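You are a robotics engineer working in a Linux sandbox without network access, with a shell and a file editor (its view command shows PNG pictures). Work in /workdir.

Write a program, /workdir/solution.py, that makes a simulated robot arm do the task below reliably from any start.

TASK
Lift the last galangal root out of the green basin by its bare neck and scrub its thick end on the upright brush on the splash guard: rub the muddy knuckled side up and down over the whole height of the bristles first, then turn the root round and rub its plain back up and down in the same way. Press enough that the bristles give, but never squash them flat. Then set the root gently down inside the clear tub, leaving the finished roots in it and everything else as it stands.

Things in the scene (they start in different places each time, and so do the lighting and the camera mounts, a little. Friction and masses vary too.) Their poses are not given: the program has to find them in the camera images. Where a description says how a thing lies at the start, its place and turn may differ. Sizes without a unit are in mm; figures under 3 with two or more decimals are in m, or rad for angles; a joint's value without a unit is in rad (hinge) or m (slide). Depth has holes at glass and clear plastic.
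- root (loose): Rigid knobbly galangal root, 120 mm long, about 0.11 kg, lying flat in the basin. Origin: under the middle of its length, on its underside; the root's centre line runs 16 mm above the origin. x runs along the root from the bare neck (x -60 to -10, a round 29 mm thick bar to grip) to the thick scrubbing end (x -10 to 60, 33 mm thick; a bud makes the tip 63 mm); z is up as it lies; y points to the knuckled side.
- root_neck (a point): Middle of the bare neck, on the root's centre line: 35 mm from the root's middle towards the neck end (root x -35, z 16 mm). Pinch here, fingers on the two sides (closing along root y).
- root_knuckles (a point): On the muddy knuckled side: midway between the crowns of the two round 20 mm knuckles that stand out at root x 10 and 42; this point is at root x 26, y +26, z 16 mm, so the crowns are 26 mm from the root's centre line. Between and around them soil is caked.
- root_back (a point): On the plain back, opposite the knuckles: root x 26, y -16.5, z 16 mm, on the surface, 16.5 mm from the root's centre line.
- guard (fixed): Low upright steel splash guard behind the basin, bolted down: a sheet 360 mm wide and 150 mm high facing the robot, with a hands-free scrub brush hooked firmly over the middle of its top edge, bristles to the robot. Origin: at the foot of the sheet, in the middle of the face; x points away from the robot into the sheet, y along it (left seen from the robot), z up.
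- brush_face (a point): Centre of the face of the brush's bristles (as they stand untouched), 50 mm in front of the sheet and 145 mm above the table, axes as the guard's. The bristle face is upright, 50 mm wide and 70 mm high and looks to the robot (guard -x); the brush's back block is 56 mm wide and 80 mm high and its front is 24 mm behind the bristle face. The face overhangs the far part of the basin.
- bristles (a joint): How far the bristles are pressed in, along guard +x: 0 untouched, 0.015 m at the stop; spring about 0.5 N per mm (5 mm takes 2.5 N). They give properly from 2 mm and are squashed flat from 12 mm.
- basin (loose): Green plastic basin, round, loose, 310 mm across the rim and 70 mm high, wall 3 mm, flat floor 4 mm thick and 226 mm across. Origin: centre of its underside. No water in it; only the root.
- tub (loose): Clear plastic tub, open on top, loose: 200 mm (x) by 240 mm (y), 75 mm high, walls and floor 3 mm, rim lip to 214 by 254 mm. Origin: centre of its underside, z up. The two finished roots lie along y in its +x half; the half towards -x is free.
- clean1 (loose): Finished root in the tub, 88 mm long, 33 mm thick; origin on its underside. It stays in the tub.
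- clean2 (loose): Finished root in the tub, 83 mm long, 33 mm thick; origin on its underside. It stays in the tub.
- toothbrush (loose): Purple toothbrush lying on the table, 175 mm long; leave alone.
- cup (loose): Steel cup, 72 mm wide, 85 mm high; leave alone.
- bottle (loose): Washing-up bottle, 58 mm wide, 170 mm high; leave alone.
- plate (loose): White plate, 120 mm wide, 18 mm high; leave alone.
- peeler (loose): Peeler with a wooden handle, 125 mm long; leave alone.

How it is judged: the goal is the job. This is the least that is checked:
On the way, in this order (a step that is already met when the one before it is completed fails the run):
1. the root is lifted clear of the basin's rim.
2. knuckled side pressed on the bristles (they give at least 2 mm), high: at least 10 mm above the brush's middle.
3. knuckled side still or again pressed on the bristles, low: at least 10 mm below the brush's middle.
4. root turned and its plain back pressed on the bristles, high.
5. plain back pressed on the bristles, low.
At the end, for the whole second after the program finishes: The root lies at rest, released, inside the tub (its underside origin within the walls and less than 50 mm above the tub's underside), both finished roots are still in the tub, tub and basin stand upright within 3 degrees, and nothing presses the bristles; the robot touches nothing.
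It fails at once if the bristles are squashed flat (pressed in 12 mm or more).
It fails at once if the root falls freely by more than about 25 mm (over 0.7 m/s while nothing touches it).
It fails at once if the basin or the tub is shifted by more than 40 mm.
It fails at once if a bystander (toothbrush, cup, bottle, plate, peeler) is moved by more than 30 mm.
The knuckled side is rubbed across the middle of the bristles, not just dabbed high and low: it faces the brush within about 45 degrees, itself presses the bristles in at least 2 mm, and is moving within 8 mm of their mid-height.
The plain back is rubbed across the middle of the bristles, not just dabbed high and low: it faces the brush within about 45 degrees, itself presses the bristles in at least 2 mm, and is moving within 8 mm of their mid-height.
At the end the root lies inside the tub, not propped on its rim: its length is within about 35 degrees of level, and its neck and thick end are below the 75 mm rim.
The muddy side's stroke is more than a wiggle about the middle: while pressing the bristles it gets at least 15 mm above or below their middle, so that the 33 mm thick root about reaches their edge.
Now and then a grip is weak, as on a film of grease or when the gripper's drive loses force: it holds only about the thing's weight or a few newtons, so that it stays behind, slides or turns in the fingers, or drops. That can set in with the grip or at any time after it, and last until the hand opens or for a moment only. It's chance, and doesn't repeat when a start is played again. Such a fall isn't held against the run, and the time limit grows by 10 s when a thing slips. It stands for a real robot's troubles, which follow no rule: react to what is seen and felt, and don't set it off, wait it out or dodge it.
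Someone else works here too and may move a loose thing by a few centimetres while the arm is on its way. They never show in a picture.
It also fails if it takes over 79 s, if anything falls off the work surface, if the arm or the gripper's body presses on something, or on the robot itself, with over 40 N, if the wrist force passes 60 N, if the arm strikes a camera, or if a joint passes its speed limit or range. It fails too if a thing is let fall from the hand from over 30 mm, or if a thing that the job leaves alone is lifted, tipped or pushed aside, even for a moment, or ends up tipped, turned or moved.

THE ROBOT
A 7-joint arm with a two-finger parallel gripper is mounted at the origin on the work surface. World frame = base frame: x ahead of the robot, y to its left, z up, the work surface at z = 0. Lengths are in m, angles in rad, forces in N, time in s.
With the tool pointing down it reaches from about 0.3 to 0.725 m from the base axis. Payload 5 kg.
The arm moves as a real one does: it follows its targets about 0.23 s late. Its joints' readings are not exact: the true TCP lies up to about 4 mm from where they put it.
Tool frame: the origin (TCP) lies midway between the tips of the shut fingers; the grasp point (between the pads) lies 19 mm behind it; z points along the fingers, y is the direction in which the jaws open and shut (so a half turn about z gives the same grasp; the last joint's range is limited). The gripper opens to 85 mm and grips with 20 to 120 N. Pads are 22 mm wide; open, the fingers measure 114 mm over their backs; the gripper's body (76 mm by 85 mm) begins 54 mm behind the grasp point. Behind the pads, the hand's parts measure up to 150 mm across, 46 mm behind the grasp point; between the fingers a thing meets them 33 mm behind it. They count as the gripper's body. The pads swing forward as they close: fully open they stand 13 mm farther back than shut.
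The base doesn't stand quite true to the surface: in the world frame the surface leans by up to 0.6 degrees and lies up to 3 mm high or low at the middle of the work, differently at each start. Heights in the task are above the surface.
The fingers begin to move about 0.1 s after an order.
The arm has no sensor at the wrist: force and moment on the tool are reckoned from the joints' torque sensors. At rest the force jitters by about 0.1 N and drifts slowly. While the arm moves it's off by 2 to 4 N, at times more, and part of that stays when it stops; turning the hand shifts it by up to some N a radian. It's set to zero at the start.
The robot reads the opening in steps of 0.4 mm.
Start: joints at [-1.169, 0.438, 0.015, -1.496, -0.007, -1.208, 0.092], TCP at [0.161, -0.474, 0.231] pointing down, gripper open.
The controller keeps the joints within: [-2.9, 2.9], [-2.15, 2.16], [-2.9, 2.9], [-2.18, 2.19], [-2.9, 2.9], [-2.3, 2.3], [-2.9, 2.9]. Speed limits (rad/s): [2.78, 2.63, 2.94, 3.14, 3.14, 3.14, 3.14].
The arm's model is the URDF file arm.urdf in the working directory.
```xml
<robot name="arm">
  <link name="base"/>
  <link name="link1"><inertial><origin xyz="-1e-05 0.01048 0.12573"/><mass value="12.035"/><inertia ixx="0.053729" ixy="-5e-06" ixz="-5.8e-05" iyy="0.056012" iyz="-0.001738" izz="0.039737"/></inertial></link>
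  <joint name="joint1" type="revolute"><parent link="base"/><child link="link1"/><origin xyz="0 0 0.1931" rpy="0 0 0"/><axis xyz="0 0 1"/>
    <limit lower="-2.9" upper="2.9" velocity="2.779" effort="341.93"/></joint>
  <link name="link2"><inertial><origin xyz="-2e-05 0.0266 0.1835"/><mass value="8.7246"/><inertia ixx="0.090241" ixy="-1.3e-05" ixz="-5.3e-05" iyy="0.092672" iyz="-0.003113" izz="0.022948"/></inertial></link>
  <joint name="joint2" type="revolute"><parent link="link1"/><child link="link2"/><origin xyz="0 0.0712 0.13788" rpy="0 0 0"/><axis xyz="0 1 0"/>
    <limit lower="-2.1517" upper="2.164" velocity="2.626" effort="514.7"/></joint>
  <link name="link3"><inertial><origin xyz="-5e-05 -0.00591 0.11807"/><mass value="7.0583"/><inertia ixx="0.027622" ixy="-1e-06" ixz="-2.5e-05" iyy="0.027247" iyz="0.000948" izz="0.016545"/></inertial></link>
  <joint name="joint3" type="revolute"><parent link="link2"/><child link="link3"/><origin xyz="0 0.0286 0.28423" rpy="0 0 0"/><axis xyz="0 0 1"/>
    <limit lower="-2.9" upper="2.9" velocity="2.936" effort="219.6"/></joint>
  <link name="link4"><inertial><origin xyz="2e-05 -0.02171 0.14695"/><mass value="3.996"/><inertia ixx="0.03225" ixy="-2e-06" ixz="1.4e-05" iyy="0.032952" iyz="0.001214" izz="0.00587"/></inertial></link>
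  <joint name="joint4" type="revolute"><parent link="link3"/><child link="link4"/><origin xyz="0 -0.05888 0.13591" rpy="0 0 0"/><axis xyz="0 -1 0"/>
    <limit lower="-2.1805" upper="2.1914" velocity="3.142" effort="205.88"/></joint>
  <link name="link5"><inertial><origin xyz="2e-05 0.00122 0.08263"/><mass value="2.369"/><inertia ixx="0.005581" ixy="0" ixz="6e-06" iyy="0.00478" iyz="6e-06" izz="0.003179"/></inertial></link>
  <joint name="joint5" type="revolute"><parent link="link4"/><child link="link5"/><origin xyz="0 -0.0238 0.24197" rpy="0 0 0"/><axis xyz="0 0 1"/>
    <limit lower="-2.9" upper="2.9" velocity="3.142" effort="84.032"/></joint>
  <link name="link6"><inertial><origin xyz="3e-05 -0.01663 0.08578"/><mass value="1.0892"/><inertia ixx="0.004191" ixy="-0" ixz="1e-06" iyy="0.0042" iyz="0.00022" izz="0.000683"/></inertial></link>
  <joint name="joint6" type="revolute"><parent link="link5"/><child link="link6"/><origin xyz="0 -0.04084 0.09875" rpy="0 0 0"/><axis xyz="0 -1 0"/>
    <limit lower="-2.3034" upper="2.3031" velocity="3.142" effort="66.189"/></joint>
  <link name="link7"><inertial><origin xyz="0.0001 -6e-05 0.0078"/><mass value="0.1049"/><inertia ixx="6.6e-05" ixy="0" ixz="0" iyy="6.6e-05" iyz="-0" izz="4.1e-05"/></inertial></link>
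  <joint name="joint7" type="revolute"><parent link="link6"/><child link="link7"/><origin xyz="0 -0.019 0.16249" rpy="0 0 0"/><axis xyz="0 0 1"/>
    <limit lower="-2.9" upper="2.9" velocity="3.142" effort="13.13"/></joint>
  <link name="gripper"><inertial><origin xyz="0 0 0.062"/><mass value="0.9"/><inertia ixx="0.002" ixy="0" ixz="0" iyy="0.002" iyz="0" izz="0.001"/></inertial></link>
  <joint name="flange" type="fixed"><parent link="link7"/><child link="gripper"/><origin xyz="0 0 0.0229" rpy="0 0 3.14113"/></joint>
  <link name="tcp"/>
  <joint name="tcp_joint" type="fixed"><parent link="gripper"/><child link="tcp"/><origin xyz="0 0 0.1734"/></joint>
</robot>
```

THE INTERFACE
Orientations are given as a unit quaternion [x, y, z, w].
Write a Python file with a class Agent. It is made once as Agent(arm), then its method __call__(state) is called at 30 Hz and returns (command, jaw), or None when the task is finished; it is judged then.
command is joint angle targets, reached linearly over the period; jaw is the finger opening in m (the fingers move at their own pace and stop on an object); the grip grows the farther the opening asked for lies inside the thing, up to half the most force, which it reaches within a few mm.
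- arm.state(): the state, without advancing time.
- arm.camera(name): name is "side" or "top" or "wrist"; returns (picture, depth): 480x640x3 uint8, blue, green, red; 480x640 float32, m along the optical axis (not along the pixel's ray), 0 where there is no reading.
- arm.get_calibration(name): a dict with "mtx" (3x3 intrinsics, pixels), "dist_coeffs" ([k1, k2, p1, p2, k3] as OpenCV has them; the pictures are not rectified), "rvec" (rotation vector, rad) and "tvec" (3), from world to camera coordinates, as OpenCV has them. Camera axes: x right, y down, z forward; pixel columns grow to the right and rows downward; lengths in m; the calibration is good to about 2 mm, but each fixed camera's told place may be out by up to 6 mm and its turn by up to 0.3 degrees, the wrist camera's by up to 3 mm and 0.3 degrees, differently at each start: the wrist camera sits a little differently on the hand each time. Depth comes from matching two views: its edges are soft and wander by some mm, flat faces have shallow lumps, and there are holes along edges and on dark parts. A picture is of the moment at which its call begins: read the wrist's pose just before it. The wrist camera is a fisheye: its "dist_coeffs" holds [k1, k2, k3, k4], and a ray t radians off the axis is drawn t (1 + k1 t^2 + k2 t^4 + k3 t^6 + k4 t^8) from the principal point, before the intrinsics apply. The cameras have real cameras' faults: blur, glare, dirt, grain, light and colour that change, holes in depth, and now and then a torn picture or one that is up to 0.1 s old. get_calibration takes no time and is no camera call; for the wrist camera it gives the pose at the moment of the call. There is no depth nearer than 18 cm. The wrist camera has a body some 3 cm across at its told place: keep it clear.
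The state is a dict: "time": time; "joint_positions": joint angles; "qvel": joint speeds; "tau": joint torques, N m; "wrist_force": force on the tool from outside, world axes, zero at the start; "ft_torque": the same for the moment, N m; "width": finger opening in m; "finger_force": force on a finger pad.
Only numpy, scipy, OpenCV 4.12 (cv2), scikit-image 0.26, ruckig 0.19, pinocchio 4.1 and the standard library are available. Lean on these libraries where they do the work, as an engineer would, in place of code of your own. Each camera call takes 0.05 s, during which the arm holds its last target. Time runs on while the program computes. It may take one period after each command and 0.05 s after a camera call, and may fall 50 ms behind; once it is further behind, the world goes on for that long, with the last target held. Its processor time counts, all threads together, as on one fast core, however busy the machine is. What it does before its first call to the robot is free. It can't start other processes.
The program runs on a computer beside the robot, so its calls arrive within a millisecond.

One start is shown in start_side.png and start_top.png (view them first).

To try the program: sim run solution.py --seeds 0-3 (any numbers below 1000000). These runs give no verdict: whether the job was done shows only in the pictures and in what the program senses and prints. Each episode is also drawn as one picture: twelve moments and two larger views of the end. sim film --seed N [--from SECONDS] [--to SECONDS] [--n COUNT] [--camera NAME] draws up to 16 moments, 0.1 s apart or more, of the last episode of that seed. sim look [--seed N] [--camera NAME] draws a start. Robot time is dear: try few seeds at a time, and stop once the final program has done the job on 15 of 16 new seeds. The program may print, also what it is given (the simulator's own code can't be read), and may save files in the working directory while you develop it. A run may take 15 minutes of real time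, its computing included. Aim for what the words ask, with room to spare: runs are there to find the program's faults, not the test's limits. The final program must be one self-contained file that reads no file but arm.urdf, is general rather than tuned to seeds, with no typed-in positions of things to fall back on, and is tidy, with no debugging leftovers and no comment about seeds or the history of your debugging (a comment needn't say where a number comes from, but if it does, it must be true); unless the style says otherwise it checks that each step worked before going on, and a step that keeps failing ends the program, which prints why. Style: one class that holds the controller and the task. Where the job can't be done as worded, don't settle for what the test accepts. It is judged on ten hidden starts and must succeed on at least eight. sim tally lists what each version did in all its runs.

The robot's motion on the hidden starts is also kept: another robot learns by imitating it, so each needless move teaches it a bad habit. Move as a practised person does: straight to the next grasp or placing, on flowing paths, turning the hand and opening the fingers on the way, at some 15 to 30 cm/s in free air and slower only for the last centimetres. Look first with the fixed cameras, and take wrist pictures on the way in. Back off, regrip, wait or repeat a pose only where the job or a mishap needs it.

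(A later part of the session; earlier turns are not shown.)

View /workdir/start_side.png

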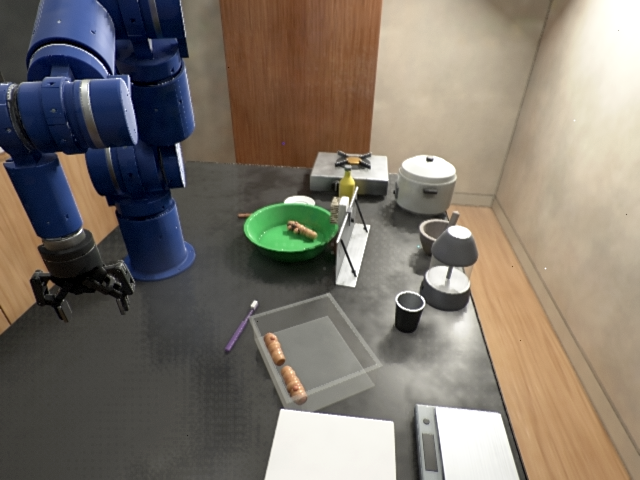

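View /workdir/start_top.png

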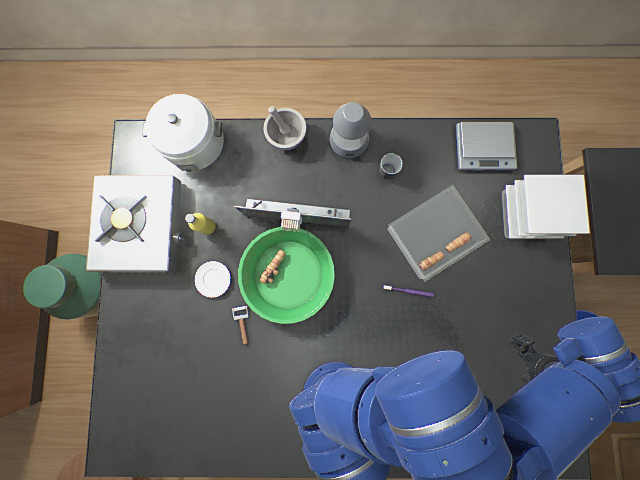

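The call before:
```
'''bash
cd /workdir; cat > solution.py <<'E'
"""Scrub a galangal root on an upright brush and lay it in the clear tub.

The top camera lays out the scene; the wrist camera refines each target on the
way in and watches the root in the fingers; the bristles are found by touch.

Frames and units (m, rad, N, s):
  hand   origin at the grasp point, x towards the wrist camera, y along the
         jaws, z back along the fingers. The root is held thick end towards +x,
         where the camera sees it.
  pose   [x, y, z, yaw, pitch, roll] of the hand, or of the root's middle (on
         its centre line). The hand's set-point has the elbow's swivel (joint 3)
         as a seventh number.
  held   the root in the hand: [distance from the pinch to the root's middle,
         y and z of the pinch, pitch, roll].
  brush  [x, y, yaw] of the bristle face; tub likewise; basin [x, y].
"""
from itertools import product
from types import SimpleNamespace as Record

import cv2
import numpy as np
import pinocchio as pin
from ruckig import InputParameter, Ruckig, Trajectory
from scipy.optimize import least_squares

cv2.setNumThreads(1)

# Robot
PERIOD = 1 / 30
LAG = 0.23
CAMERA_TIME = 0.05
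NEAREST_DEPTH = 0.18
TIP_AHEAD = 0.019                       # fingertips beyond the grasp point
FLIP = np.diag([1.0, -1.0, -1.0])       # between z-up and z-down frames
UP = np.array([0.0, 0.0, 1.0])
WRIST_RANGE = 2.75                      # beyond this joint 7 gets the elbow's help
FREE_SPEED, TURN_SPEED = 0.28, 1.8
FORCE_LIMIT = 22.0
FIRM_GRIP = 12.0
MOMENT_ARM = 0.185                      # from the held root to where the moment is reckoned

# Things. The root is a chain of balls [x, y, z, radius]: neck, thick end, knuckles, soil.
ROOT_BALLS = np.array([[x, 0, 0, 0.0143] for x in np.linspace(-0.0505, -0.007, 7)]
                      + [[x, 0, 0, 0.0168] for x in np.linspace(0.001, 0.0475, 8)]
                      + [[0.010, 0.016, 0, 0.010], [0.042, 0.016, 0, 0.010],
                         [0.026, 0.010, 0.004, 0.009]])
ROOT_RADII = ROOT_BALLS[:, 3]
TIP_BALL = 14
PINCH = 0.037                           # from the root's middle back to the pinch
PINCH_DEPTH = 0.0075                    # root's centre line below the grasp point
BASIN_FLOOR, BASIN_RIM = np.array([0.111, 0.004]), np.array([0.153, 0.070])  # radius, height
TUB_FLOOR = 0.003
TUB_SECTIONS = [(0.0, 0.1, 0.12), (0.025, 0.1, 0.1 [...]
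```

        """The hand's pose with a side of the thick end that deep in the bristles and that high."""
        facing = np.sign(np.cos(self.held[4])) * (1 if side == "knuckles" else -1)
        balls = root_balls(held_pose(self.held))
        reach = np.where(ROOT_BALLS[:, 0] > 0, facing * balls[:, 1] + ROOT_RADII, -1)
        contact = balls[reach > reach.max() - 0.001].mean(0)
        along = max(SCRUB_REACH, self.held[0] + SCRUB_REACH - PINCH)
        xy = self.brush[:2] + turn(self.brush[2]) @ [depth - reach.max(), facing * along]
        z = self._table_height(self.brush[:2]) + BRUSH_HEIGHT + height - contact[2]
        return np.r_[xy, z, self.brush[2] - facing * np.pi / 2, 0, 0]

    def _aim_rest(self, spot, lean=0.0, held=None):
        """The hand's pose with the root on the floor, its tip where that of a root
        lying level at spot [x, y, floor, yaw] would be."""
        pose = np.array([0, 0, 0, spot[3], lean, 0.0])
        axes = rotation(pose)
        balls = root_balls(held_pose(self.held if held is None else held)) @ axes.T
        fingertips = -TIP_AHEAD * np.cos(lean) - 0.011 * abs(np.sin(lean)) - 0.003
        pose[:2] = spot[:2] + ROOT_BALLS[TIP_BALL, 0] * turn(spot[3])[:, 0] - balls[TIP_BALL, :2]
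        pose[2] = spot[2] - min((balls[:, 2] - ROOT_RADII).min(), fingertips)
        return pose

    def _tub_spot(self, quarter, shift):
        """A place for the root along the tub's free half, thick end towards tub +y or -y."""
        shift += 0.012 * quarter * self.slipped     # room for a hand that leans back
        xy = self.tub[:2] + turn(self.tub[2]) @ [self.tub_lane, shift]
        bearing = np.arctan2(xy[1], xy[0])
        yaw = bearing + wrap(self.tub[2] + quarter * np.pi / 2 - bearing)
        return np.r_[xy, self._table_height(xy) + TUB_FLOOR, yaw]

    def _lane_cost(self, choice):
        """Prefer little turning, the middle of the tub, and an arm that is not stretched."""
        pose = self._aim_rest(self._tub_spot(*choice))
        wrist = abs(pose[3] - np.arctan2(pose[1], pose[0]))
        return (abs(pose[3] - self.goal[3]) + 10 * abs(choice[1]) + 20 * max(0.0, wrist - WRIST_RANGE)
                + 100 * max(0.0, np.linalg.norm(pose[:2]) - 0.68))

    def _brush_gap(self, pose):
        """The room between the plane of the bristles and the fingers with the root."""
        parts = np.vstack([root_balls(held_pose(self.held)), [[0, -0.02, 0], [0, 0.02, 0]]])
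        x, y = local((pose[:3] + parts @ rotation(pose).T)[:, :2], self.brush).T
        beside = np.maximum(0.0, np.abs(y) - 0.045)
        return (np.minimum(beside, 0.2) - x - np.r_[ROOT_RADII, 0.015, 0.015]).min()

    def _bow_round_brush(self, goal):
        """How far a move must bow towards the robot for the turning root to miss the brush."""
        start, normal = self.goal[:6], np.r_[turn(self.brush[2])[:, 0], 0]
        margin = min(0.025, self._brush_gap(start), self._brush_gap(goal)) - 0.002
        bow = max((margin - self._brush_gap(start + share * (goal - start))) / np.sin(np.pi * share)
                  for share in np.linspace(0.08, 0.92, 15))
        return -normal * max(0.0, bow)

    def _obstacles(self, near):
        """Points on the things around a place, the root and the finished roots aside."""
        angle, height = np.meshgrid(np.linspace(0, 2 * np.pi, 120), np.linspace(0.004, 0.07, 14))
        radius = wall_radius(height)
        basin = np.c_[(radius * np.cos(angle)).ravel() + self.basin[0],
                      (radius * np.sin(angle)).ravel() + self.basin[1], height.ravel()]
        brush = np.mgrid[0:0.061:0.015, -0.028:0.029:0.008, 0.105:0.186:0.01].reshape(3, -1).T
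        sheet = np.mgrid[SHEET_BEHIND:SHEET_BEHIND + 0.001, -0.18:0.181:0.01, 0.03:0.151:0.02].reshape(3, -1).T
        tub = np.mgrid[-0.098:0.099:0.007, -0.119:0.12:0.007, 0.015:0.076:0.02].reshape(3, -1).T
        tub = tub[(np.abs(tub[:, :2]) > [0.097, 0.118]).any(1)]
        parts = [basin, self.clutter]
        for part, frame in ((brush, self.brush), (sheet, self.brush), (tub, self.tub)):
            parts.append(np.c_[frame[:2] + part[:, :2] @ turn(frame[2]).T, part[:, 2]])
        points = np.vstack(parts)
        points = points[np.linalg.norm(points[:, :2] - near[:2], axis=1) < 0.07 + points[:, 2]]
        return points + self._table_height(near[:2]) * UP

    def _clearance(self, pose, opening, obstacles):
        """The least room around the hand at a pose and on its way there along the fingers."""
        axes, boxes = rotation(pose), hand_boxes(opening)
        x, y, z = ((obstacles - pose[:3]) @ axes).T[..., None]
        gaps = np.maximum(np.maximum(np.abs(x - boxes[:, 0]) - boxes[:, 1], np.abs(y) - boxes[:, 2]),
                          boxes[:, 3] - z)
        fingertip = pose[2] + axes[2, 2] * boxes[0, 3] - np.abs(axes[2, :2]) @ boxes[0, 1:3]
        return min(gaps.min(initial=1.0), fingertip - self._table_height(pose[:2]) - BASIN_FLOOR[1] + 0.002)

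    # ---------------------------------------------------------------- motion

    def _home_in(self, see, adopt, aim, gate, finish, name, cruise=0.2):
        """Fly to the pose aim() and come down along the fingers to `finish` short of it,
        correcting by wrist pictures. The hand passes `gate` only once two pictures in
        a row agree, since a picture may be old or torn and the thing may have been moved."""
        def short_of(distance):
            return np.r_[target[:3] + distance * rotation(target)[:, 2], target[3:]]

        target = aim()
        sweep = np.linalg.norm(self.goal[:2] - short_of(gate)[:2]) + 0.1 * abs(self.goal[3] - target[3])
        distance = cruise if sweep > 0.06 else gate
        arrival = self._move(short_of(distance))
        deadline, previous, agreed, through = arrival + 4.0, None, False, False
        while self.now < deadline:
            height = (self._hand()[0] - target[:3]) @ rotation(target)[:, 2]
            if through and (height < gate + 0.004 or finish >= gate):
                yield from self._wait(arrival - 0.3, watch=False)
                return target
            if distance > gate and self.now > arrival - 0.45:
                distance = gate
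                arrival = self._move(short_of(gate), 0.2)
            elif agreed and not through and distance <= gate and self.now > arrival - 0.4:
                distance, through = finish, True
                arrival = self._move(short_of(finish), 0.2)
            near = np.linalg.norm(self._hand()[0][:2] - short_of(height)[:2]) < 0.15
            if not near or self.now < self.last_picture + 0.18:
                yield from self._tick(watch=not near)
                continue
            found = see((yield from self._look()))
            if found.pose is None:
                continue
            agreed = previous is not None and self._differ(found.pose, previous) < 0.004
            previous = found.pose
            if through and np.linalg.norm(found.pose[:2] - adopted[:2]) > 0.008:
                self._halt()
                distance, through, agreed, deadline = gate, False, False, self.now + 4.0
                arrival = self._move(short_of(gate), 0.2)
            elif agreed and not through:
                adopt(found)
                adopted, former, target = found.pose, target, aim()
                end = self._move(short_of(distance))
                if self._differ(target, former) > 0.012:
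                    arrival, deadline = max(arrival, end + 0.1), max(deadline, end + 2.0)
        raise RuntimeError(f"the wrist camera did not get a steady view of the {name}")

    @staticmethod
    def _differ(pose, other):
        return max(np.linalg.norm(pose[:3] - other[:3]), 0.07 * abs(wrap(pose[3] - other[3])))

    def _move(self, pose, speed=FREE_SPEED, bow=None, ramp=0.35):
        """Start a move to a pose and return when it ends. It adds to the moves under
        way, so that overlapping moves flow into each other. A bow bends it sideways."""
        goal = np.r_[pose, self._swivel(pose)]
        change = goal - self.goal
        if bow is None:
            midway = self.goal[:2] + change[:2] / 2
            radius = np.linalg.norm(midway)
            far = np.linalg.norm(change[:2]) > 0.3
            bow = np.r_[midway / radius * max(0.0, 0.37 - radius) * far, 0]
        length = np.hypot(np.linalg.norm(change[:3]), 2.5 * np.linalg.norm(bow))
        extent = max(length / speed, np.abs(change[3:] * [1, 2.5, 2.5, 2]).max() / TURN_SPEED, 1e-4)
        limits = InputParameter(1)
        limits.current_position, limits.target_position = [0.0], [extent]
        limits.max_velocity, limits.max_acceleration, limits.max_jerk = [1.0], [1 / ramp], [3 / ramp ** 2]
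        profile = Trajectory(1)
        Ruckig(1).calculate(limits, profile)
        self.moves.append(Record(start=self.now, end=self.now + profile.duration, profile=profile,
                                 extent=extent, change=change, bow=np.r_[bow, np.zeros(4)]))
        self.goal = goal
        return self.moves[-1].end

    def _set_point(self, time):
        self.base = self.base + sum(move.change for move in self.moves if move.end <= self.now)
        self.moves = [move for move in self.moves if move.end > self.now]
        pose = self.base.copy()
        for move in self.moves:
            share = move.profile.at_time(min(time, move.end) - move.start)[0][0] / move.extent
            pose += share * move.change + np.sin(np.pi * share) * move.bow
        return pose

    def _moves_end(self):
        return max([self.now] + [move.end for move in self.moves])

    def _halt(self, in_place=False):
        """Drop the moves under way; in_place also takes back what the arm has yet to follow."""
        self.base = self._set_point(self.now)
        if in_place:
            self.base[:3] = self._hand()[0]
        self.goal, self.moves = self.base.copy(), []

    def _tick(self, watch=True, guard=True):
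        """Let a period pass, minding the force on the hand and the root in it."""
        if watch and self.held is not None and self.now > self.last_picture + 0.3:
            yield from self._look()
        yield
        if guard and np.linalg.norm(self.state["wrist_force"]) > FORCE_LIMIT:
            self._halt(in_place=True)
            raise RuntimeError("the hand ran into something")
        if self.held is not None:
            if self.state["width"] < 0.012:
                self.held, self.root = None, np.r_[self._hand()[0], self.goal[3], 0, 0]
                raise RuntimeError("the root slipped out of the fingers")
            if watch and not self.slipped and self.state["finger_force"] < FIRM_GRIP:
                self.slipped = True
                raise RuntimeError("the grip has gone weak")

    def _wait(self, until, watch=True, guard=True):
        while self.now < until:
            yield from self._tick(watch, guard)

    def _settle(self):
        yield from self._wait(self._moves_end())

    def _feel_down(self, until, force):
        """Wait, but stop the hand and return True as soon as it is pushed up."""
        readings = []
        while self.now < until:
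            readings.append(self.state["wrist_force"][2])
            if readings[-1] - np.median(readings[-15:] if force < 10 else readings[:3]) > force:
                self._halt(in_place=True)
                return True
            yield from self._tick(watch=False, guard=False)
        return False

    def _push(self):
        """The bristles' push on the root, plus a drifting offset. The moment is the steadier sign."""
        normal, sideways = turn(self.brush[2]).T
        return (0.7 * self.state["ft_torque"][:2] @ sideways / MOMENT_ARM
                - 0.3 * self.state["wrist_force"][:2] @ normal)

    # ------------------------------------------------------------ kinematics

    def _hand(self):
        """The hand's position and axes as the joints read."""
        return self._forward(np.array(self.state["joint_positions"]))

    def _forward(self, joints):
        pin.framesForwardKinematics(self.model, self.data, joints)
        tool = self.data.oMf[self.tcp]
        axes = tool.rotation @ FLIP
        return tool.translation + TIP_AHEAD * axes[:, 2], axes

    def _inverse(self, pose, joints, rounds):
        """Damped Newton steps towards a set-point."""
        wanted, joints = rotation(pose), joints.copy()
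        for _ in range(rounds):
            position, axes = self._forward(joints)
            error = np.r_[pose[:3] - position - TIP_AHEAD * (wanted - axes)[:, 2],
                          pin.log3(wanted @ axes.T), 0.3 * (pose[6] - joints[2])]
            jacobian = np.vstack([pin.computeFrameJacobian(self.model, self.data, joints, self.tcp,
                                                           pin.LOCAL_WORLD_ALIGNED), 0.3 * np.eye(7)[2]])
            joints += np.linalg.solve(jacobian.T @ jacobian + 2e-4 * np.eye(7), jacobian.T @ error)
        return joints

    def _posture(self, pose, swivel):
        bearing = np.arctan2(pose[1], pose[0])
        guess = np.array([bearing, 0.7, 0, -1.5, 0, -0.95, bearing - pose[3]])
        return self._inverse(np.r_[pose, swivel], guess, 7)

    def _swivel(self, pose):
        """The elbow swivel that keeps joint 7 within its range at a pose."""
        last = self._posture(pose, 0.0)[6]
        return np.clip((np.clip(last, -WRIST_RANGE, WRIST_RANGE) - last) / 0.8, -0.9, 0.9)

    def _reachable(self, pose):
        """Within the joints' ranges and away from the stretched elbow and wrist."""
        joints = self._posture(pose, self._swivel(pose))
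        return (np.linalg.norm(self._forward(joints)[0] - pose[:3]) < 0.001
                and (np.abs(joints) < self.model.upperPositionLimit - 0.05).all()
                and joints[3] < -0.3 and joints[5] < -0.25)

    # ------------------------------------------------------------ perception

    def _look(self, camera="wrist"):
        """Take a picture. The set-point runs ahead first to bridge the camera's pause."""
        view = yield from self._picture(camera)
        if self.held is None:
            return view
        held = self._see_held(view)
        if held is not None and not self.slipped and self._has_turned(held):
            held = self._see_held((yield from self._picture(camera)))
            if held is not None and self._has_turned(held):
                self.held, self.slipped = held, True
                raise RuntimeError(f"the root turned in the fingers, to {np.degrees(held[3]):.0f} degrees")
        if held is not None and self.slipped:
            self.held = held
        return view

    def _picture(self, camera):
        self.lead = CAMERA_TIME / 2
        yield
        hand = self._hand()
        calibration = self.arm.get_calibration(camera)
        image, depth = self.arm.camera(camera)
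        self.state = self.arm.state()
        self.now = self.last_picture = self.state["time"]
        axes = cv2.Rodrigues(np.asarray(calibration["rvec"], float))[0].T
        return Record(image=image, depth=depth, hand=hand, fisheye=camera == "wrist", axes=axes,
                      eye=-axes @ np.ravel(calibration["tvec"]), matrix=np.asarray(calibration["mtx"]),
                      distortion=np.asarray(calibration["dist_coeffs"]))

    def _has_turned(self, held):
        return (np.abs(held - self.held) > [0.009, np.inf, 0.009, 0.16, 0.5]).any()

    def _table_height(self, xy):
        return xy @ self.table[:2] + self.table[2]

    def _ground_view(self, view, centre, height, half, step, relevel=False):
        """A plan view with each point's height above the table. With relevel, the table's
        level is taken from this picture, and `rise` tells by how much it differs."""
        plan = plan_view(view, np.r_[centre, self._table_height(centre) + height], half, step)
        plan.height = np.where(plan.valid, plan.points[..., 2] - self._table_height(plan.points[..., :2]), np.nan)
        plan.rise = 0.0
        if relevel:
            radius = np.linalg.norm(plan.points[..., :2] - self.basin, axis=2)
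            flat = plan.height - BASIN_FLOOR[1] * (radius < 0.13)
            flat = flat[(np.abs(flat) < 0.035) & ((radius < 0.1) | (radius > 0.17))]
            if len(flat) > 200:
                plan.rise = np.median(flat[np.abs(flat - np.median(flat)) < 0.004])
                plan.height -= plan.rise
        return plan

    def _see_scene(self, view):
        """Table, basin, tub, brush and root from a top picture; False if one is not found."""
        centre = np.array([0.5, 0.0])   # of the arm's working space
        points = plan_view(view, np.r_[centre, 0], 0.6, 0.01).points.reshape(-1, 3)
        points = points[np.abs(points[:, 2]) < 0.025]
        if len(points) < 1000:
            return False
        self.table = least_squares(lambda plane: points[:, :2] @ plane[:2] + plane[2] - points[:, 2],
                                   np.zeros(3), loss="cauchy", f_scale=0.004).x
        plan = self._ground_view(view, centre, 0.06, 0.65, 0.004)
        self.basin, self.tub = self._find_basin(plan), self._find_tub(plan)
        if self.basin is None or self.tub is None:
            return False
        self.brush, self.root = self._find_brush(view), self._find_root(view)
        if self.brush is None or self.root is None:
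            return False
        xy = plan.points[..., :2]
        x, y = local(xy, self.brush).transpose(2, 0, 1)
        others = morph((plan.height > 0.015) & (plan.height < 0.2) & (np.linalg.norm(xy, axis=2) > 0.28)
                       & (np.linalg.norm(xy - self.basin, axis=2) > 0.17) & ((x < -0.02) | (np.abs(y) > 0.2))
                       & (np.abs(local(xy, self.tub)) > [0.11, 0.13]).any(2), cv2.MORPH_OPEN, 2)
        self.clutter = np.c_[xy[others], plan.height[others]][::2]
        return True

    def _find_basin(self, plan):
        radius = np.hypot(*np.mgrid[-40:41, -40:41]) * plan.step
        wall, floor = (radius > 0.13) & (radius < 0.152), radius < 0.11
        raised = ((plan.height > 0.03) & (plan.height < 0.08)).astype(np.float32)
        score = cv2.filter2D(raised, -1, wall / wall.sum() - floor / floor.sum())
        if score.max() < 0.5:
            return None
        return self._fit_basin(plan, plan.grid.reshape(-1, 3)[score.argmax(), :2])

    @staticmethod
    def _fit_basin(plan, guess):
        """The basin's centre from its wall, or the guess if too little of that shows."""
        band = (plan.height > 0.04) & (plan.height < 0.062)
        points = np.c_[plan.points[band][:, :2], wall_radius(plan.height[band])]
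        points = thin(points[np.abs(np.linalg.norm(points[:, :2] - guess, axis=1) - points[:, 2]) < 0.06], 300)
        if len(points) < 100:
            return guess
        fit = least_squares(lambda xy: np.linalg.norm(points[:, :2] - xy, axis=1) - points[:, 2],
                            guess, loss="cauchy", f_scale=0.004, ftol=1e-3)
        spokes = points[np.abs(fit.fun) < 0.006, :2] - fit.x
        sectors = np.unique(np.floor(np.arctan2(spokes[:, 1], spokes[:, 0]) / (np.pi / 8)))
        return fit.x if len(sectors) >= 6 else guess

    def _find_tub(self, plan):
        """The tub is the tub-sized hole in the depth; the finished roots mark its +x half."""
        holes = cv2.findContours(morph(plan.seen & ~plan.valid, cv2.MORPH_CLOSE, 3).astype(np.uint8),
                                 cv2.RETR_EXTERNAL, cv2.CHAIN_APPROX_NONE)[0]
        filled = cv2.drawContours(np.zeros(plan.valid.shape, np.uint8), holes, -1, 1, cv2.FILLED)
        holes = cv2.findContours(morph(filled, cv2.MORPH_OPEN, 9).astype(np.uint8),
                                 cv2.RETR_EXTERNAL, cv2.CHAIN_APPROX_NONE)[0]
        fits = []
        for hole in holes:
            if 0.04 < cv2.contourArea(hole) * plan.step ** 2 < 0.12:
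                edge = plan.grid[hole[:, 0, 1], hole[:, 0, 0]]
                angle = np.radians(cv2.minAreaRect(hole)[2])
                fits += [self._fit_tub(plan, edge, np.r_[edge[:, :2].mean(0), angle + quarter])
                         for quarter in (0, np.pi / 2)]
        tub, share = max(fits, key=lambda fit: fit[1], default=(None, 0))
        if share < 0.5:
            return None
        x, y = local(plan.grid[..., :2], tub).transpose(2, 0, 1)
        roots = plan.valid + redness(plan) / 10
        halves = [roots[(np.abs(x - lane) < 0.035) & (np.abs(y) < 0.1)].mean() for lane in (0.06, -0.06)]
        return tub + [0, 0, np.pi * np.argmax(halves)]

    def _fit_tub(self, plan, edge, guess):
        """The tub's frame from points on its outline, and the share of them that it explains."""
        edge, table = thin(edge, 250), self._table_height(guess[:2]) + plan.rise
        tub = guess
        for scale in (0.015, 0.003):
            fit = least_squares(lambda tub: np.r_[tub_gap(plan.eye, edge, tub, table),
                                                  (tub - guess) * [0.1, 0.1, 0.01]],
                                tub, loss="cauchy", f_scale=scale, x_scale=[1, 1, 8], ftol=1e-3)
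            tub = fit.x
        return tub, np.mean(np.abs(fit.fun) < 0.005)

    def _find_brush(self, view):
        """The sheet is the straight wall behind the basin, the brush the block on top of it."""
        plan = self._ground_view(view, self.basin + [0.15, 0], 0.12, 0.25, 0.003)
        offset = plan.points[..., :2] - self.basin
        behind = (np.linalg.norm(offset, axis=2) < 0.33) & (offset[..., 0] > 0.05)
        wall = offset[behind & (plan.height > 0.08) & (plan.height < 0.135)]
        votes = []
        for yaw in np.radians(np.arange(-40, 41)):
            counts, edges = np.histogram(wall @ turn(yaw)[:, 0], 70, (0.1, 0.31))
            counts = np.convolve(counts, np.ones(3), "same")
            votes.append((counts.max(), yaw, edges[counts.argmax()] + 0.0015))
        count, yaw, distance = max(votes)
        if count < 100:
            return None
        brush = np.r_[self.basin + turn(yaw)[:, 0] * (distance - SHEET_BEHIND), yaw]
        brush = self._fit_sheet(wall + self.basin, brush, 0.008)
        x, y = local(plan.points[behind & (plan.height > 0.165) & (plan.height < 0.2)][:, :2], brush).T
        y = y[(x > -0.01) & (x < 0.055) & (np.abs(y) < 0.12)]
        if len(y) < 60:
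            return None
        return brush + np.r_[turn(brush[2])[:, 1] * np.median(y), 0]

    @staticmethod
    def _fit_sheet(points, brush, reach):
        """Correct the brush's distance and yaw by the points within reach of the sheet."""
        x, y = local(points, brush).T
        near = (np.abs(x - SHEET_BEHIND) < reach) & (np.abs(y) < 0.17)
        if near.sum() < 80 or np.std(y[near]) < 0.03:
            return brush
        x, y = thin(np.c_[x[near] - SHEET_BEHIND, y[near]], 400).T
        slope, offset = least_squares(lambda line: line[0] * y + line[1] - x, [0, np.median(x)],
                                      loss="cauchy", f_scale=0.002, x_scale=[10, 1]).x
        return brush + np.r_[turn(brush[2])[:, 0] * offset, -np.arctan(slope)]

    def _find_root(self, view):
        """Match the root's outline to what is raised and not green in the basin."""
        plan = self._ground_view(view, self.basin, 0.02, 0.15, 0.003)
        inside = np.linalg.norm(plan.grid[..., :2] - self.basin, axis=2) < 0.135
        raised = np.nan_to_num(np.clip((np.minimum(plan.height - 0.004, wall_gap(plan, self.basin)) - 0.014)
                                       / 0.008, -1, 1))
        red = cv2.GaussianBlur(redness(plan), (0, 0), 0.7)
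        green, brown = np.percentile(red[inside], [50, 98])
        red = np.clip((red - (green + brown) / 2) / (0.35 * (brown - green) + 1), -1, 1)
        evidence = np.where(inside, 0.65 * red + 0.35 * raised, 0).astype(np.float32)
        y, x = np.mgrid[-25:26, -25:26] * plan.step
        cells, matches = np.c_[x.ravel(), y.ravel(), np.zeros(x.size)], []
        for yaw in np.radians(np.arange(0, 360, 10)):
            gap = point_gap(cells, root_balls(np.r_[0, 0, 0, yaw, 0, 0])).reshape(x.shape)
            outline = np.clip(-gap / 0.003, -1, 1) * (gap < 0.012)
            score = cv2.filter2D(evidence, -1, outline / np.abs(outline).sum(), borderType=cv2.BORDER_CONSTANT)
            matches.append((score.max(), *plan.grid.reshape(-1, 3)[score.argmax()], yaw, 0, 0))
        best = max(matches)
        return np.array(best[1:]) if best[0] > 0.45 else None

    def _see_root(self, view, around=None, half=0.17):
        """The loose root in a wrist picture: its pose, or else a glimpse of what may be part of it."""
        plan = self._ground_view(view, self.root[:2] if around is None else around, 0.025, half, 0.0025, True)
        found = Record(pose=None, glimpse=None, rise=plan.rise, basin=self._fit_basin(plan, self.basin))
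        xy = plan.points[..., :2]
        in_tub, at_guard = local(xy, self.tub), local(xy, self.brush)
        finished = (np.abs(in_tub - [0.08, 0]) < [0.033, 0.125]).all(2) & (plan.height < 0.042)
        guard = (np.abs(at_guard - [0.09, 0]) < [0.05, 0.19]).all(2)
        loose = ((plan.height > 0.013) & (plan.height < 0.1) & (wall_gap(plan, found.basin) > 0.009)
                 & ~finished & ~guard)
        blobs = morph(morph(loose, cv2.MORPH_OPEN, 3), cv2.MORPH_CLOSE, 3)
        count, labels, stats, _ = cv2.connectedComponentsWithStats(blobs.astype(np.uint8))
        red = redness(plan)
        masks = [(labels == label) & loose for label in range(1, count)
                 if 0.0008 < stats[label, cv2.CC_STAT_AREA] * plan.step ** 2 < 0.008]
        for mask in sorted(masks, key=lambda mask: -np.median(red[mask]))[:2]:
            points = thin(plan.points[mask], 250)
            found.pose = self._fit_root(points)
            if found.pose is not None:
                break
            if found.glimpse is None and np.median(red[mask]) > 4 and np.ptp(points[:, :2], axis=0).max() > 0.04:
                found.glimpse = points[:, :2].mean(0)
        return found

    def _fit_root(self, points):
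        """The root's pose from points on it, whichever way it lies; None if they are not a whole root."""
        middle = points.mean(0)
        axis = np.linalg.svd(points - middle, full_matrices=False)[2][0]
        along = (points - middle) @ axis
        if not 0.105 < np.ptp(along) < 0.15:
            return None
        middle += axis * (along.min() + along.max()) / 2 - 0.012 * UP
        axis *= np.sign(axis @ rotation(self.root)[:, 0]) or 1
        best_misfit, best = 0.0016, None
        for roll, end in product(self.root[5] + np.array([0, 1, 0.5, -0.5]) * np.pi, (axis, -axis)):
            guess = np.r_[middle, np.arctan2(end[1], end[0]), -np.arcsin(end[2]), roll]
            fit = least_squares(lambda pose: point_gap(points, root_balls(pose)), guess, loss="soft_l1",
                                f_scale=0.002, x_scale=[1, 1, 1, 25, 25, 80], ftol=0.01, max_nfev=12)
            misfit = np.sqrt(np.mean(np.minimum(np.abs(fit.fun), 0.005) ** 2))
            if misfit < best_misfit:
                best_misfit, best = misfit, np.r_[fit.x[:5], wrap(fit.x[5])]
            if best_misfit < 0.0013:
                break
        return best

    def _adopt_root(self, found):
        shift = found.basin - self.basin
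        if not self.aligned and np.linalg.norm(shift) < 0.018:
            self.brush[:2] += shift
            self.tub[:2] += shift
            self.clutter[:, :2] += shift
        self.aligned = True
        self.root, self.basin = found.pose, found.basin
        self.table[2] += found.rise

    def _see_held(self, view):
        """The root in the hand, or None if it does not show. It is too near for depth, so it
        is a sharp hole against what lies beyond; only a hanging tip gives points."""
        position, axes = view.hand
        plan = plan_view(view, position + axes @ [0.065, 0, -PINCH_DEPTH], 0.05, 0.0008, axes)
        cells, points = (plan.grid - position) @ axes, (plan.points - position) @ axes
        plan.height = plan.points[..., 2] - self._table_height(position[:2])
        tip = (plan.valid & (np.linalg.norm(points, axis=2) < 0.13) & (np.abs(points[..., 1]) < 0.03)
               & (plan.height > 0.045) & (wall_gap(plan, self.basin) > 0.015)
               & (local(plan.points[..., :2], self.brush)[..., 0] < -0.005) | False)
        tip = morph(tip, cv2.MORPH_OPEN, 5)
        hole = morph(plan.seen & ~plan.valid, cv2.MORPH_OPEN, 9)
        beyond = plan.valid & ~tip & (plan.depth > NEAREST_DEPTH + 0.006)
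        outline = (grow(hole | tip, 3) & beyond & (cells[..., 0] > 0.024) & (np.abs(cells[..., 1]) < 0.04))
        if outline.sum() < 60 and tip.sum() < 60:
            return None
        eye = axes.T @ (view.eye - position)
        rays = thin(cells[outline], 120) - eye
        rays /= np.linalg.norm(rays, axis=1, keepdims=True)
        points = thin(points[tip & (np.abs(points[..., 1]) < 0.008)], 60)

        def gaps(held):
            balls = root_balls(held_pose(held))
            return np.r_[ray_gap(eye, rays, balls) - 0.0005, point_gap(points, balls)]

        def fit(pitch):
            guess = np.r_[self.held[:3], pitch, self.held[4]]
            return least_squares(lambda held: np.r_[gaps(held), (held - self.held) * [0.2, 0.1, 0.4, 0.002, 0.006]],
                                 guess, loss="cauchy", f_scale=0.0015, x_scale=[1, 1, 1, 20, 60],
                                 ftol=0.003, max_nfev=12)

        pitches = np.r_[self.held[3], np.arange(-0.8, 1.8, 0.1)]
        misfits = [np.minimum(np.abs(gaps(np.r_[self.held[:3], pitch, self.held[4]])), 0.006).mean()
                   for pitch in pitches]
        best = min((fit(pitch) for pitch in {pitches[0], pitches[np.argmin(misfits)]}), key=lambda fit: fit.cost)
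        explained = np.abs(best.fun[:-5]) < 0.002
        return best.x if explained.sum() > 40 and explained.mean() > 0.5 else None

    def _see_brush(self, view):
        """Correct the brush from close by: by the sheet's depth and by the brush's own outline."""
        plan = self._ground_view(view, self.brush[:2], 0.07, 0.16, 0.002)
        sheet = (plan.height > 0.02) & (plan.height < 0.14) & (wall_gap(plan, self.basin) > 0.012)
        self.brush = self._fit_sheet(plan.points[sheet][:, :2], self.brush, 0.02)

        axes = rotation([0, 0, 0, self.brush[2], 0, 0])
        top = np.r_[self.brush[:2], self._table_height(self.brush[:2]) + BRUSH_TOP]
        plan = plan_view(view, top, 0.06, 0.001, axes)
        hole, middle, centres = morph(~plan.valid, cv2.MORPH_OPEN, 5), len(plan.ticks) // 2, []
        for column in hole[:, middle:].T:
            ends = plan.ticks[middle - np.argmin(column[middle::-1])], plan.ticks[middle + np.argmin(column[middle:])]
            if 0.045 < ends[1] - ends[0] < 0.063:
                centres.append(np.mean(ends))
        if len(centres) >= 5:
            self.brush[:2] += axes[:2, 1] * np.median(centres)

    def _see_tub(self, view):
        """The tub in a wrist picture, from where its hole borders on the table."""
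        plan = self._ground_view(view, self.tub[:2], 0.06, 0.22, 0.003, True)
        found = Record(pose=None, rise=plan.rise, lane=self.tub_lane)
        position, axes = view.hand
        eye, rays = axes.T @ (view.eye - position), (plan.grid - view.eye) @ axes
        x, y = (eye[:2] - rays[..., :2] * eye[2] / np.minimum(rays[..., 2:], -1e-6)).transpose(2, 0, 1)
        hidden = (x < 0.025) | ((x < 0.112) & (np.abs(y) < 0.036))      # by the hand and the root
        hole = morph(plan.seen & ~plan.valid, cv2.MORPH_OPEN, 5)
        edge = plan.grid[hole & grow(np.abs(plan.height) < 0.006, 3) & ~hidden]
        edge = edge[np.abs(tub_gap(plan.eye, edge, self.tub, self._table_height(self.tub[:2]))) < 0.06]
        if len(edge) < 50:
            return found
        tub, share = self._fit_tub(plan, edge, self.tub)
        if share > 0.6:
            found.pose = np.r_[tub[:2], self._table_height(tub[:2]) + plan.rise, tub[2]]
            raised = morph((plan.height > 0.012) & (plan.height < 0.042) & ~hidden, cv2.MORPH_OPEN, 3)
            roots = local(plan.points[raised][:, :2], tub)
            roots = roots[(np.abs(roots) < [0.097, 0.117]).all(1)]
            if len(roots) > 30:
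                found.lane = np.clip(np.percentile(roots[:, 0], 3) - 0.066, -0.032, -0.018)
        return found

    def _adopt_tub(self, found):
        self.tub, self.tub_lane = found.pose[[0, 1, 3]], found.lane
        self.table[2] += found.rise
E
cat > dev/hook.py <<'E'

import pickle, os, time as _time
np.set_printoptions(precision=4, suppress=True, linewidth=200)
Base = Agent
class Agent(Base):
    FAULT = None
    def __init__(s, arm):
        super().__init__(arm); s.log=[]; s.tag=''; s.n=0; s.dir=None; s.ev=[]; s.t0={}; s.views=[]
    def say(s,*a): s.ev.append('%5.2f '%s.now+' '.join(str(x) for x in a))
    def __call__(s, st):
        t=_time.process_time()
        try: r=super().__call__(st)
        except Exception:
            s.dump(); raise
        names=[]; g=s.task
        while g is not None and hasattr(g,'gi_code'): names.append(g.gi_code.co_name); g=g.gi_yieldfrom
        names=[n for n in names if n not in('_run','_wait','_tick','_look','_picture')]; tag=names[-1][1:] if names else ''
        s.t0.setdefault('/'.join(names),s.now)
        p,R=s._forward(np.array(st['joint_positions']))
        s.log.append(dict(st,p=p,R=R,tag=tag,qc=s.joints.copy(),pose=s._set_point(s.now),cpu=_time.process_time()-t,jaw=s.jaw))
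        if r is None: s.dump(); return r
        return s.inject(r)
    def inject(s,r): return r
    def dump(s):
        key='%03d_%03d'%(round(s.key[0]*1000),round(s.key[1]*1000)); d='data/r'+key; os.makedirs(d,exist_ok=True)
        for f in os.listdir(d): os.remove(d+'/'+f)
        pickle.dump(s.log,open(d+'/log.pkl','wb')); open(d+'/ev.txt','w').write('\n'.join(s.ev)+'\n')
        for i,v in enumerate(s.views):
            v[1].image=cv2.imencode('.jpg',v[1].image,[1,95])[1]; v[1].depth=(v[1].depth*1e4).clip(0,65000).astype(np.uint16); pickle.dump(v,open(d+'/v%06.2f.pkl'%v[0],'wb'))
        print('log',d,'maxcpu %.3f'%max(l['cpu'] for l in s.log[3:]))
        for e in s.ev:
            if '*' in e: print(e)
    def _picture(s,c):
        v=yield from super()._picture(c)
        import copy
        s.views.append((s.now,copy.copy(v),copy.deepcopy({k:getattr(s,k) for k in('table','basin','brush','tub','root','held','tub_lane','slipped')})))
        return v
    def _see_scene(s,v):
        r=super()._see_scene(v); s.key=s.basin.copy() if s.basin is not None else np.zeros(2); s.say('scene',r,s.basin,s.root,s.brush,s.tub); return r
    def _see_root(s,v,*a):
        r=super()._see_root(v,*a); s.say('root z=%.3f'%v.hand[0][2],r.pose,r.glimpse,r.basin,'rise %.4f'%r.rise); return r
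    def _see_tub(s,v):
        r=super()._see_tub(v); s.say('tub z=%.3f'%v.hand[0][2],r.pose,'lane %.3f'%r.lane); return r
    def _see_held(s,v):
        r=super()._see_held(v); s.say('held z=%.3f'%v.hand[0][2],None if r is None else r-s.held); return r
    def _see_brush(s,v):
        b=s.brush.copy(); r=super()._see_brush(v); s.say('* brush shift',(local(s.brush[:2],b)*1e3).round(1),'%.1f deg'%np.degrees(s.brush[2]-b[2])); return r
    def _pick(s):
        yield from super()._pick(); s.say('* picked',s.held,s.grasp_style,'yaw %.0f'%np.degrees(s.goal[3]))
    def _press(s,t):
        n=turn(s.brush[2])[:,0]; x0=s.goal[:2]@n; yield from super()._press(t); s.say('* pressed: face felt %.1f mm beyond seen'%((s.goal[:2]@n-x0-.011-PRESS)*1e3)); s.px=s.goal[:2]@n; s.pi=len(s.log)
    def _scrub(s,side):
        yield from super()._scrub(side); n=turn(s.brush[2])[:,0]; L=s.log[s.pi+5:-16]
        x=np.array([l['p'][:2]@n for l in L])-s.px+PRESS; z=np.array([l['p'][2] for l in L])
        st=s.state; P=[]
        for l in s.log[-15:]: s.state=l; P.append(s._push())
        s.state=st
        s.say('* %s depth %.1f..%.1f mm, stroke %.0f mm, let-off %.1f N'%(side,x.min()*1e3,x.max()*1e3,np.ptp(z)*1e3,np.mean(P[:6])-np.mean(P[-2:])))
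    def _feel_down(s,u,f):
        r=yield from super()._feel_down(u,f); s.say('* feel',f,r,'z %.4f'%(s._hand()[0][2]-s._table_height(s._hand()[0][:2]))); return r
    def _search(s):
        r=yield from super()._search(); s.say('* found',r,'in tub',local(r[:2],s.tub),'h %.3f'%(r[2]-s._table_height(r[:2]))); return r
E
cat > dev/go.sh <<'E'
cd /workdir; cat solution.py dev/hook.py $2 > dev/run.py; sim run dev/run.py --seeds $1
E
cat > dev/off.py <<'E'
import sys; sys.path.insert(0,'.'); sys.path.insert(0,'dev')
from solution import *; import solution, pickle, time, glob
from plot import plot, cd
np.set_printoptions(precision=4,suppress=True,linewidth=200)
A=Agent(None)
def mk(name,pic,cal,st):
    axes=cv2.Rodrigues(cal['rvec'])[0].T
    return Record(image=pic[0],depth=pic[1],hand=A._forward(np.array(st['joint_positions'])),fisheye=name=='wrist',axes=axes,eye=-axes@cal['tvec'],matrix=cal['mtx'],distortion=cal['dist_coeffs'])
def load(f):
    t,v,s=pickle.load(open(f,'rb')); v.image=cv2.imdecode(v.image,1); v.depth=v.depth.astype(np.float32)/1e4
    for k in s: setattr(A,k,s[k])
    return t,v
E
cat > dev/t5.py <<'E'
from off import *
for i in range(12):
    d=pickle.load(open(f'data/s{i}.pkl','rb')); t=time.time(); print(i,A._see_scene(mk('top',d['top'][0],d['top_cal'],d['state'])),A.basin,A.brush,A.tub,A.root[:4],len(A.clutter),round(time.time()-t,2))
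for n in ('060','028'):
    log,pics=pickle.load(open(f'data/q_{n}.pkl','rb')); A.aligned=False
    for tag,name,st,c,p in pics:
        v=mk(name,p,c,st); t=time.time()
        if tag=='': A._see_scene(v); continue
        if name!='wrist': continue
        if tag in('in','hover','down'):
            r=A._see_root(v); print(tag,r.pose,r.glimpse,r.basin,round(r.rise,4),round(time.time()-t,3)); 
            if tag=='hover': A._adopt_root(r)
            if tag=='in' and st['time']<2: t=time.time(); print('    tub',A._see_tub(v).pose,A.tub,round(time.time()-t,3))
        else:
            A.held=np.array([.035,0,-.004,0,0]); print(tag,A._see_held(v),round(time.time()-t,3))
            if tag=='pre': b=A.brush.copy(); t=time.time(); A._see_brush(v); print(b,A.brush,time.time()-t)
E
python dev/t5.py
```

```text
0 True [0.5123 0.2264] [ 0.6463  0.2012 -0.1261] [ 0.4192 -0.2043  4.8515] [0.4973 0.2114 0.026  3.4907] 4798 0.24
1 True [0.4908 0.1267] [0.6362 0.1451 0.1155] [ 0.5456 -0.2352  2.2181] [0.4938 0.0967 0.0173 2.2689] 4492 0.13
2 True [0.5266 0.0576] [ 0.6646  0.0414 -0.0988] [ 0.4548 -0.3543  5.2998] [0.5146 0.0546 0.0238 5.236 ] 4573 0.13
3 True [0.4729 0.031 ] [0.6186 0.0387 0.015 ] [ 0.544  -0.3189  0.69  ] [0.4669 0.031  0.0202 0.5236] 4505 0.13
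4 True [0.499  0.2212] [ 0.6377  0.2102 -0.0985] [ 0.6352 -0.2478  2.0695] [0.475  0.2422 0.0193 0.6981] 4765 0.12
5 True [0.5059 0.1165] [ 0.6506  0.1094 -0.0538] [ 0.4486 -0.2063  6.0901] [0.5089 0.1375 0.0198 0.6981] 4196 0.13
6 True [0.4975 0.0233] [ 0.6315  0.0179 -0.0262] [ 0.47   -0.304   5.7972] [0.5065 0.0323 0.0229 5.236 ] 4513 0.12
7 True [0.4723 0.2281] [ 0.6157  0.2119 -0.0609] [ 0.5061 -0.3063  3.9448] [0.4783 0.2251 0.0242 4.1888] 4815 0.12
8 True [0.493  0.1818] [0.6272 0.194  0.0605] [ 0.5275 -0.3268  0.7072] [0.445  0.1578 0.0202 2.4435] 4674 0.12
9 True [0.4785 0.0488] [0.6177 0.0485 0.0751] [ 0.533  -0.3668  2.9896] [0.5085 0.0698 0.0153 2.0944] 4197 0.11
10 True [0.4378 0.0642] [ 0.5777  0.0593 -0.0823] [ 0.5907 -0.3277  1.8617] [0.4618 0.0822 0.0213 4.7124] 4397 0.12
11 True [0.4967 0.1346] [ 0.6415  0.1094 -0.1072] [ 0.4421 -0.3281  3.0948] [0.4817 0.1376 0.0184 4.8869] 3822 0.11
in None None [0.5266 0.0576] 0.0 0.012
    tub [ 0.4462 -0.3574 -0.0041  5.2794] [ 0.4548 -0.3543  5.2998] 0.013
in None None [0.5266 0.0576] 0.0121 0.051
    tub [ 0.4458 -0.357  -0.0041  5.2762] [ 0.4548 -0.3543  5.2998] 0.011
in None None [0.5266 0.0576] -0.0049 0.008
    tub [ 0.4453 -0.3593 -0.0039  5.3049] [ 0.4548 -0.3543  5.2998] 0.011
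in [ 0.509   0.0526  0.0176 -1.1276  0.0002 -0.08  ] None [0.535  0.0474] -0.0055 0.045
    tub [ 0.4414 -0.3619 -0.0042  5.279 ] [ 0.4548 -0.3543  5.2998] 0.01
in None None [0.5153 0.0544] -0.0053 0.007
in [ 0.5068  0.0516  0.0184 -1.1298  0.0021 -0.0156] None [0.5155 0.0554] -0.0048 0.011
in [ 0.5055  0.0529  0.0184 -1.1309 -0.006  -0.0364] None [0.5188 0.0509] -0.0046 0.011
in [ 0.5057  0.0515  0.0188 -1.1146  0.0027 -0.0135] None [0.5224 0.0518] -0.0043 0.011
in [ 0.5052  0.052   0.0188 -1.1297  0.0076  0.0105] None [0.5234 0.0524] -0.0042 0.012
in [ 0.5056  0.0523  0.019  -1.1234  0.0031 -0.0097] None [0.5244 0.0518] -0.0042 0.011
in [ 0.5057  0.0521  0.0191 -1.1238 -0.0004 -0.0152] None [0.5235 0.0508] -0.0041 0.012
in [ 0.5057  0.0522  0.0192 -1.1248  0.0002 -0.0259] None [0.5248 0.0517] -0.0042 0.011
hover [ 0.5056  0.0521  0.0191 -1.1236  0.0042  0.0015] None [0.5248 0.0515] -0.0041 0.01
down [ 0.5055  0.0519  0.019  -1.1238  0.0052  0.0165] None [0.5248 0.0515] 0.0001 0.009
down [ 0.5058  0.0519  0.0192 -1.1272  0.003  -0.0202] None [0.526  0.0477] 0.0 0.01
down None None [0.5248 0.0515] 0.0001 0.005
down None None [0.5248 0.0515] 0.0 0.005
close None 0.003
lift None 0.003
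lift None 0.003
lift [ 0.0358  0.0007 -0.0029 -0.0089 -0.0688] 0.007
to [ 0.0357  0.0006 -0.0032 -0.0038 -0.0649] 0.007
to [ 0.0358  0.0006 -0.0028  0.0003 -0.0573] 0.007
to [ 0.0357  0.0005 -0.0031 -0.0175 -0.0457] 0.008
to [ 0.0362  0.0007 -0.003   0.0076  0.0451] 0.008
pre [ 0.0358  0.0007 -0.0034 -0.0072 -0.0054] 0.011
[ 0.6629  0.0353 -0.0988] [ 0.6555  0.038  -0.1145] 0.008811473846435547
hold [0.0394 0.0003 0.0139 0.2421 0.3514] 0.012
in None None [0.4729 0.031 ] 0.0003 0.007
    tub [ 0.544  -0.3189 -0.0008  0.6757] [ 0.544  -0.3189  0.69  ] 0.007
in None None [0.4729 0.031 ] 0.0074 0.007
    tub [ 0.5453 -0.3208 -0.0009  0.6789] [ 0.544  -0.3189  0.69  ] 0.007
in None None [0.4838 0.0274] 0.0 0.007
    tub [ 0.5441 -0.3208 -0.0008  0.6804] [ 0.544  -0.3189  0.69  ] 0.007
in None None [0.4834 0.0353] -0.0008 0.008
    tub None [ 0.544  -0.3189  0.69  ] 0.004
in [ 0.4694  0.0312  0.0186  0.4368 -0.0047 -0.0458] None [0.4816 0.024 ] -0.001 0.04
in [ 0.4697  0.0318  0.0185  0.4427 -0.0047  0.0236] None [0.4837 0.0275] -0.001 0.012
in [ 0.4675  0.0313  0.0185  0.4383 -0.0114 -0.042 ] None [0.4825 0.0315] -0.001 0.013
in [ 0.4673  0.0316  0.0185  0.443  -0.0159 -0.0421] None [0.4794 0.0351] -0.0009 0.011
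in [ 0.4684  0.032   0.0185  0.4419 -0.0056  0.0045] None [0.4811 0.0346] -0.0009 0.011
in [ 0.4681  0.0317  0.0185  0.4354 -0.0097 -0.0068] None [0.4817 0.0346] -0.0009 0.012
in [ 0.468   0.0317  0.0186  0.4446 -0.0124 -0.0385] None [0.482  0.0347] -0.0009 0.012
hover [ 0.468   0.0316  0.0185  0.4354 -0.0084  0.0082] None [0.4817 0.0347] -0.0009 0.012
down [ 0.4676  0.0314  0.0187  0.4398 -0.0111 -0.0202] None [0.4826 0.0342] 0.0 0.01
down [ 0.4688  0.0321  0.0186  0.4401 -0.0067  0.0121] None [0.485  0.0348] -0.0 0.01
down None None [0.4817 0.0347] -0.0001 0.005
down None None [0.4817 0.0347] 0.0 0.005
close None 0.003
lift None 0.003
lift None 0.003
lift [ 0.0351  0.0001 -0.0025  0.0094 -0.0623] 0.009
to [ 0.0352 -0.     -0.0021  0.0216 -0.0521] 0.008
to [ 0.035   0.     -0.0021  0.008  -0.0747] 0.008
to [ 0.0354  0.     -0.0014  0.04   -0.0697] 0.008
to [ 0.0351  0.0001 -0.004  -0.0159  0.0078] 0.009
to [ 0.0352  0.0002 -0.0038  0.0001 -0.0395] 0.007
pre [ 0.035   0.0001 -0.0041 -0.0177 -0.055 ] 0.007
[0.6275 0.0424 0.015 ] [0.6168 0.0327 0.0073] 0.007497549057006836
hold [ 0.0356 -0.0001 -0.0021  0.0243  0.2075] 0.008
```

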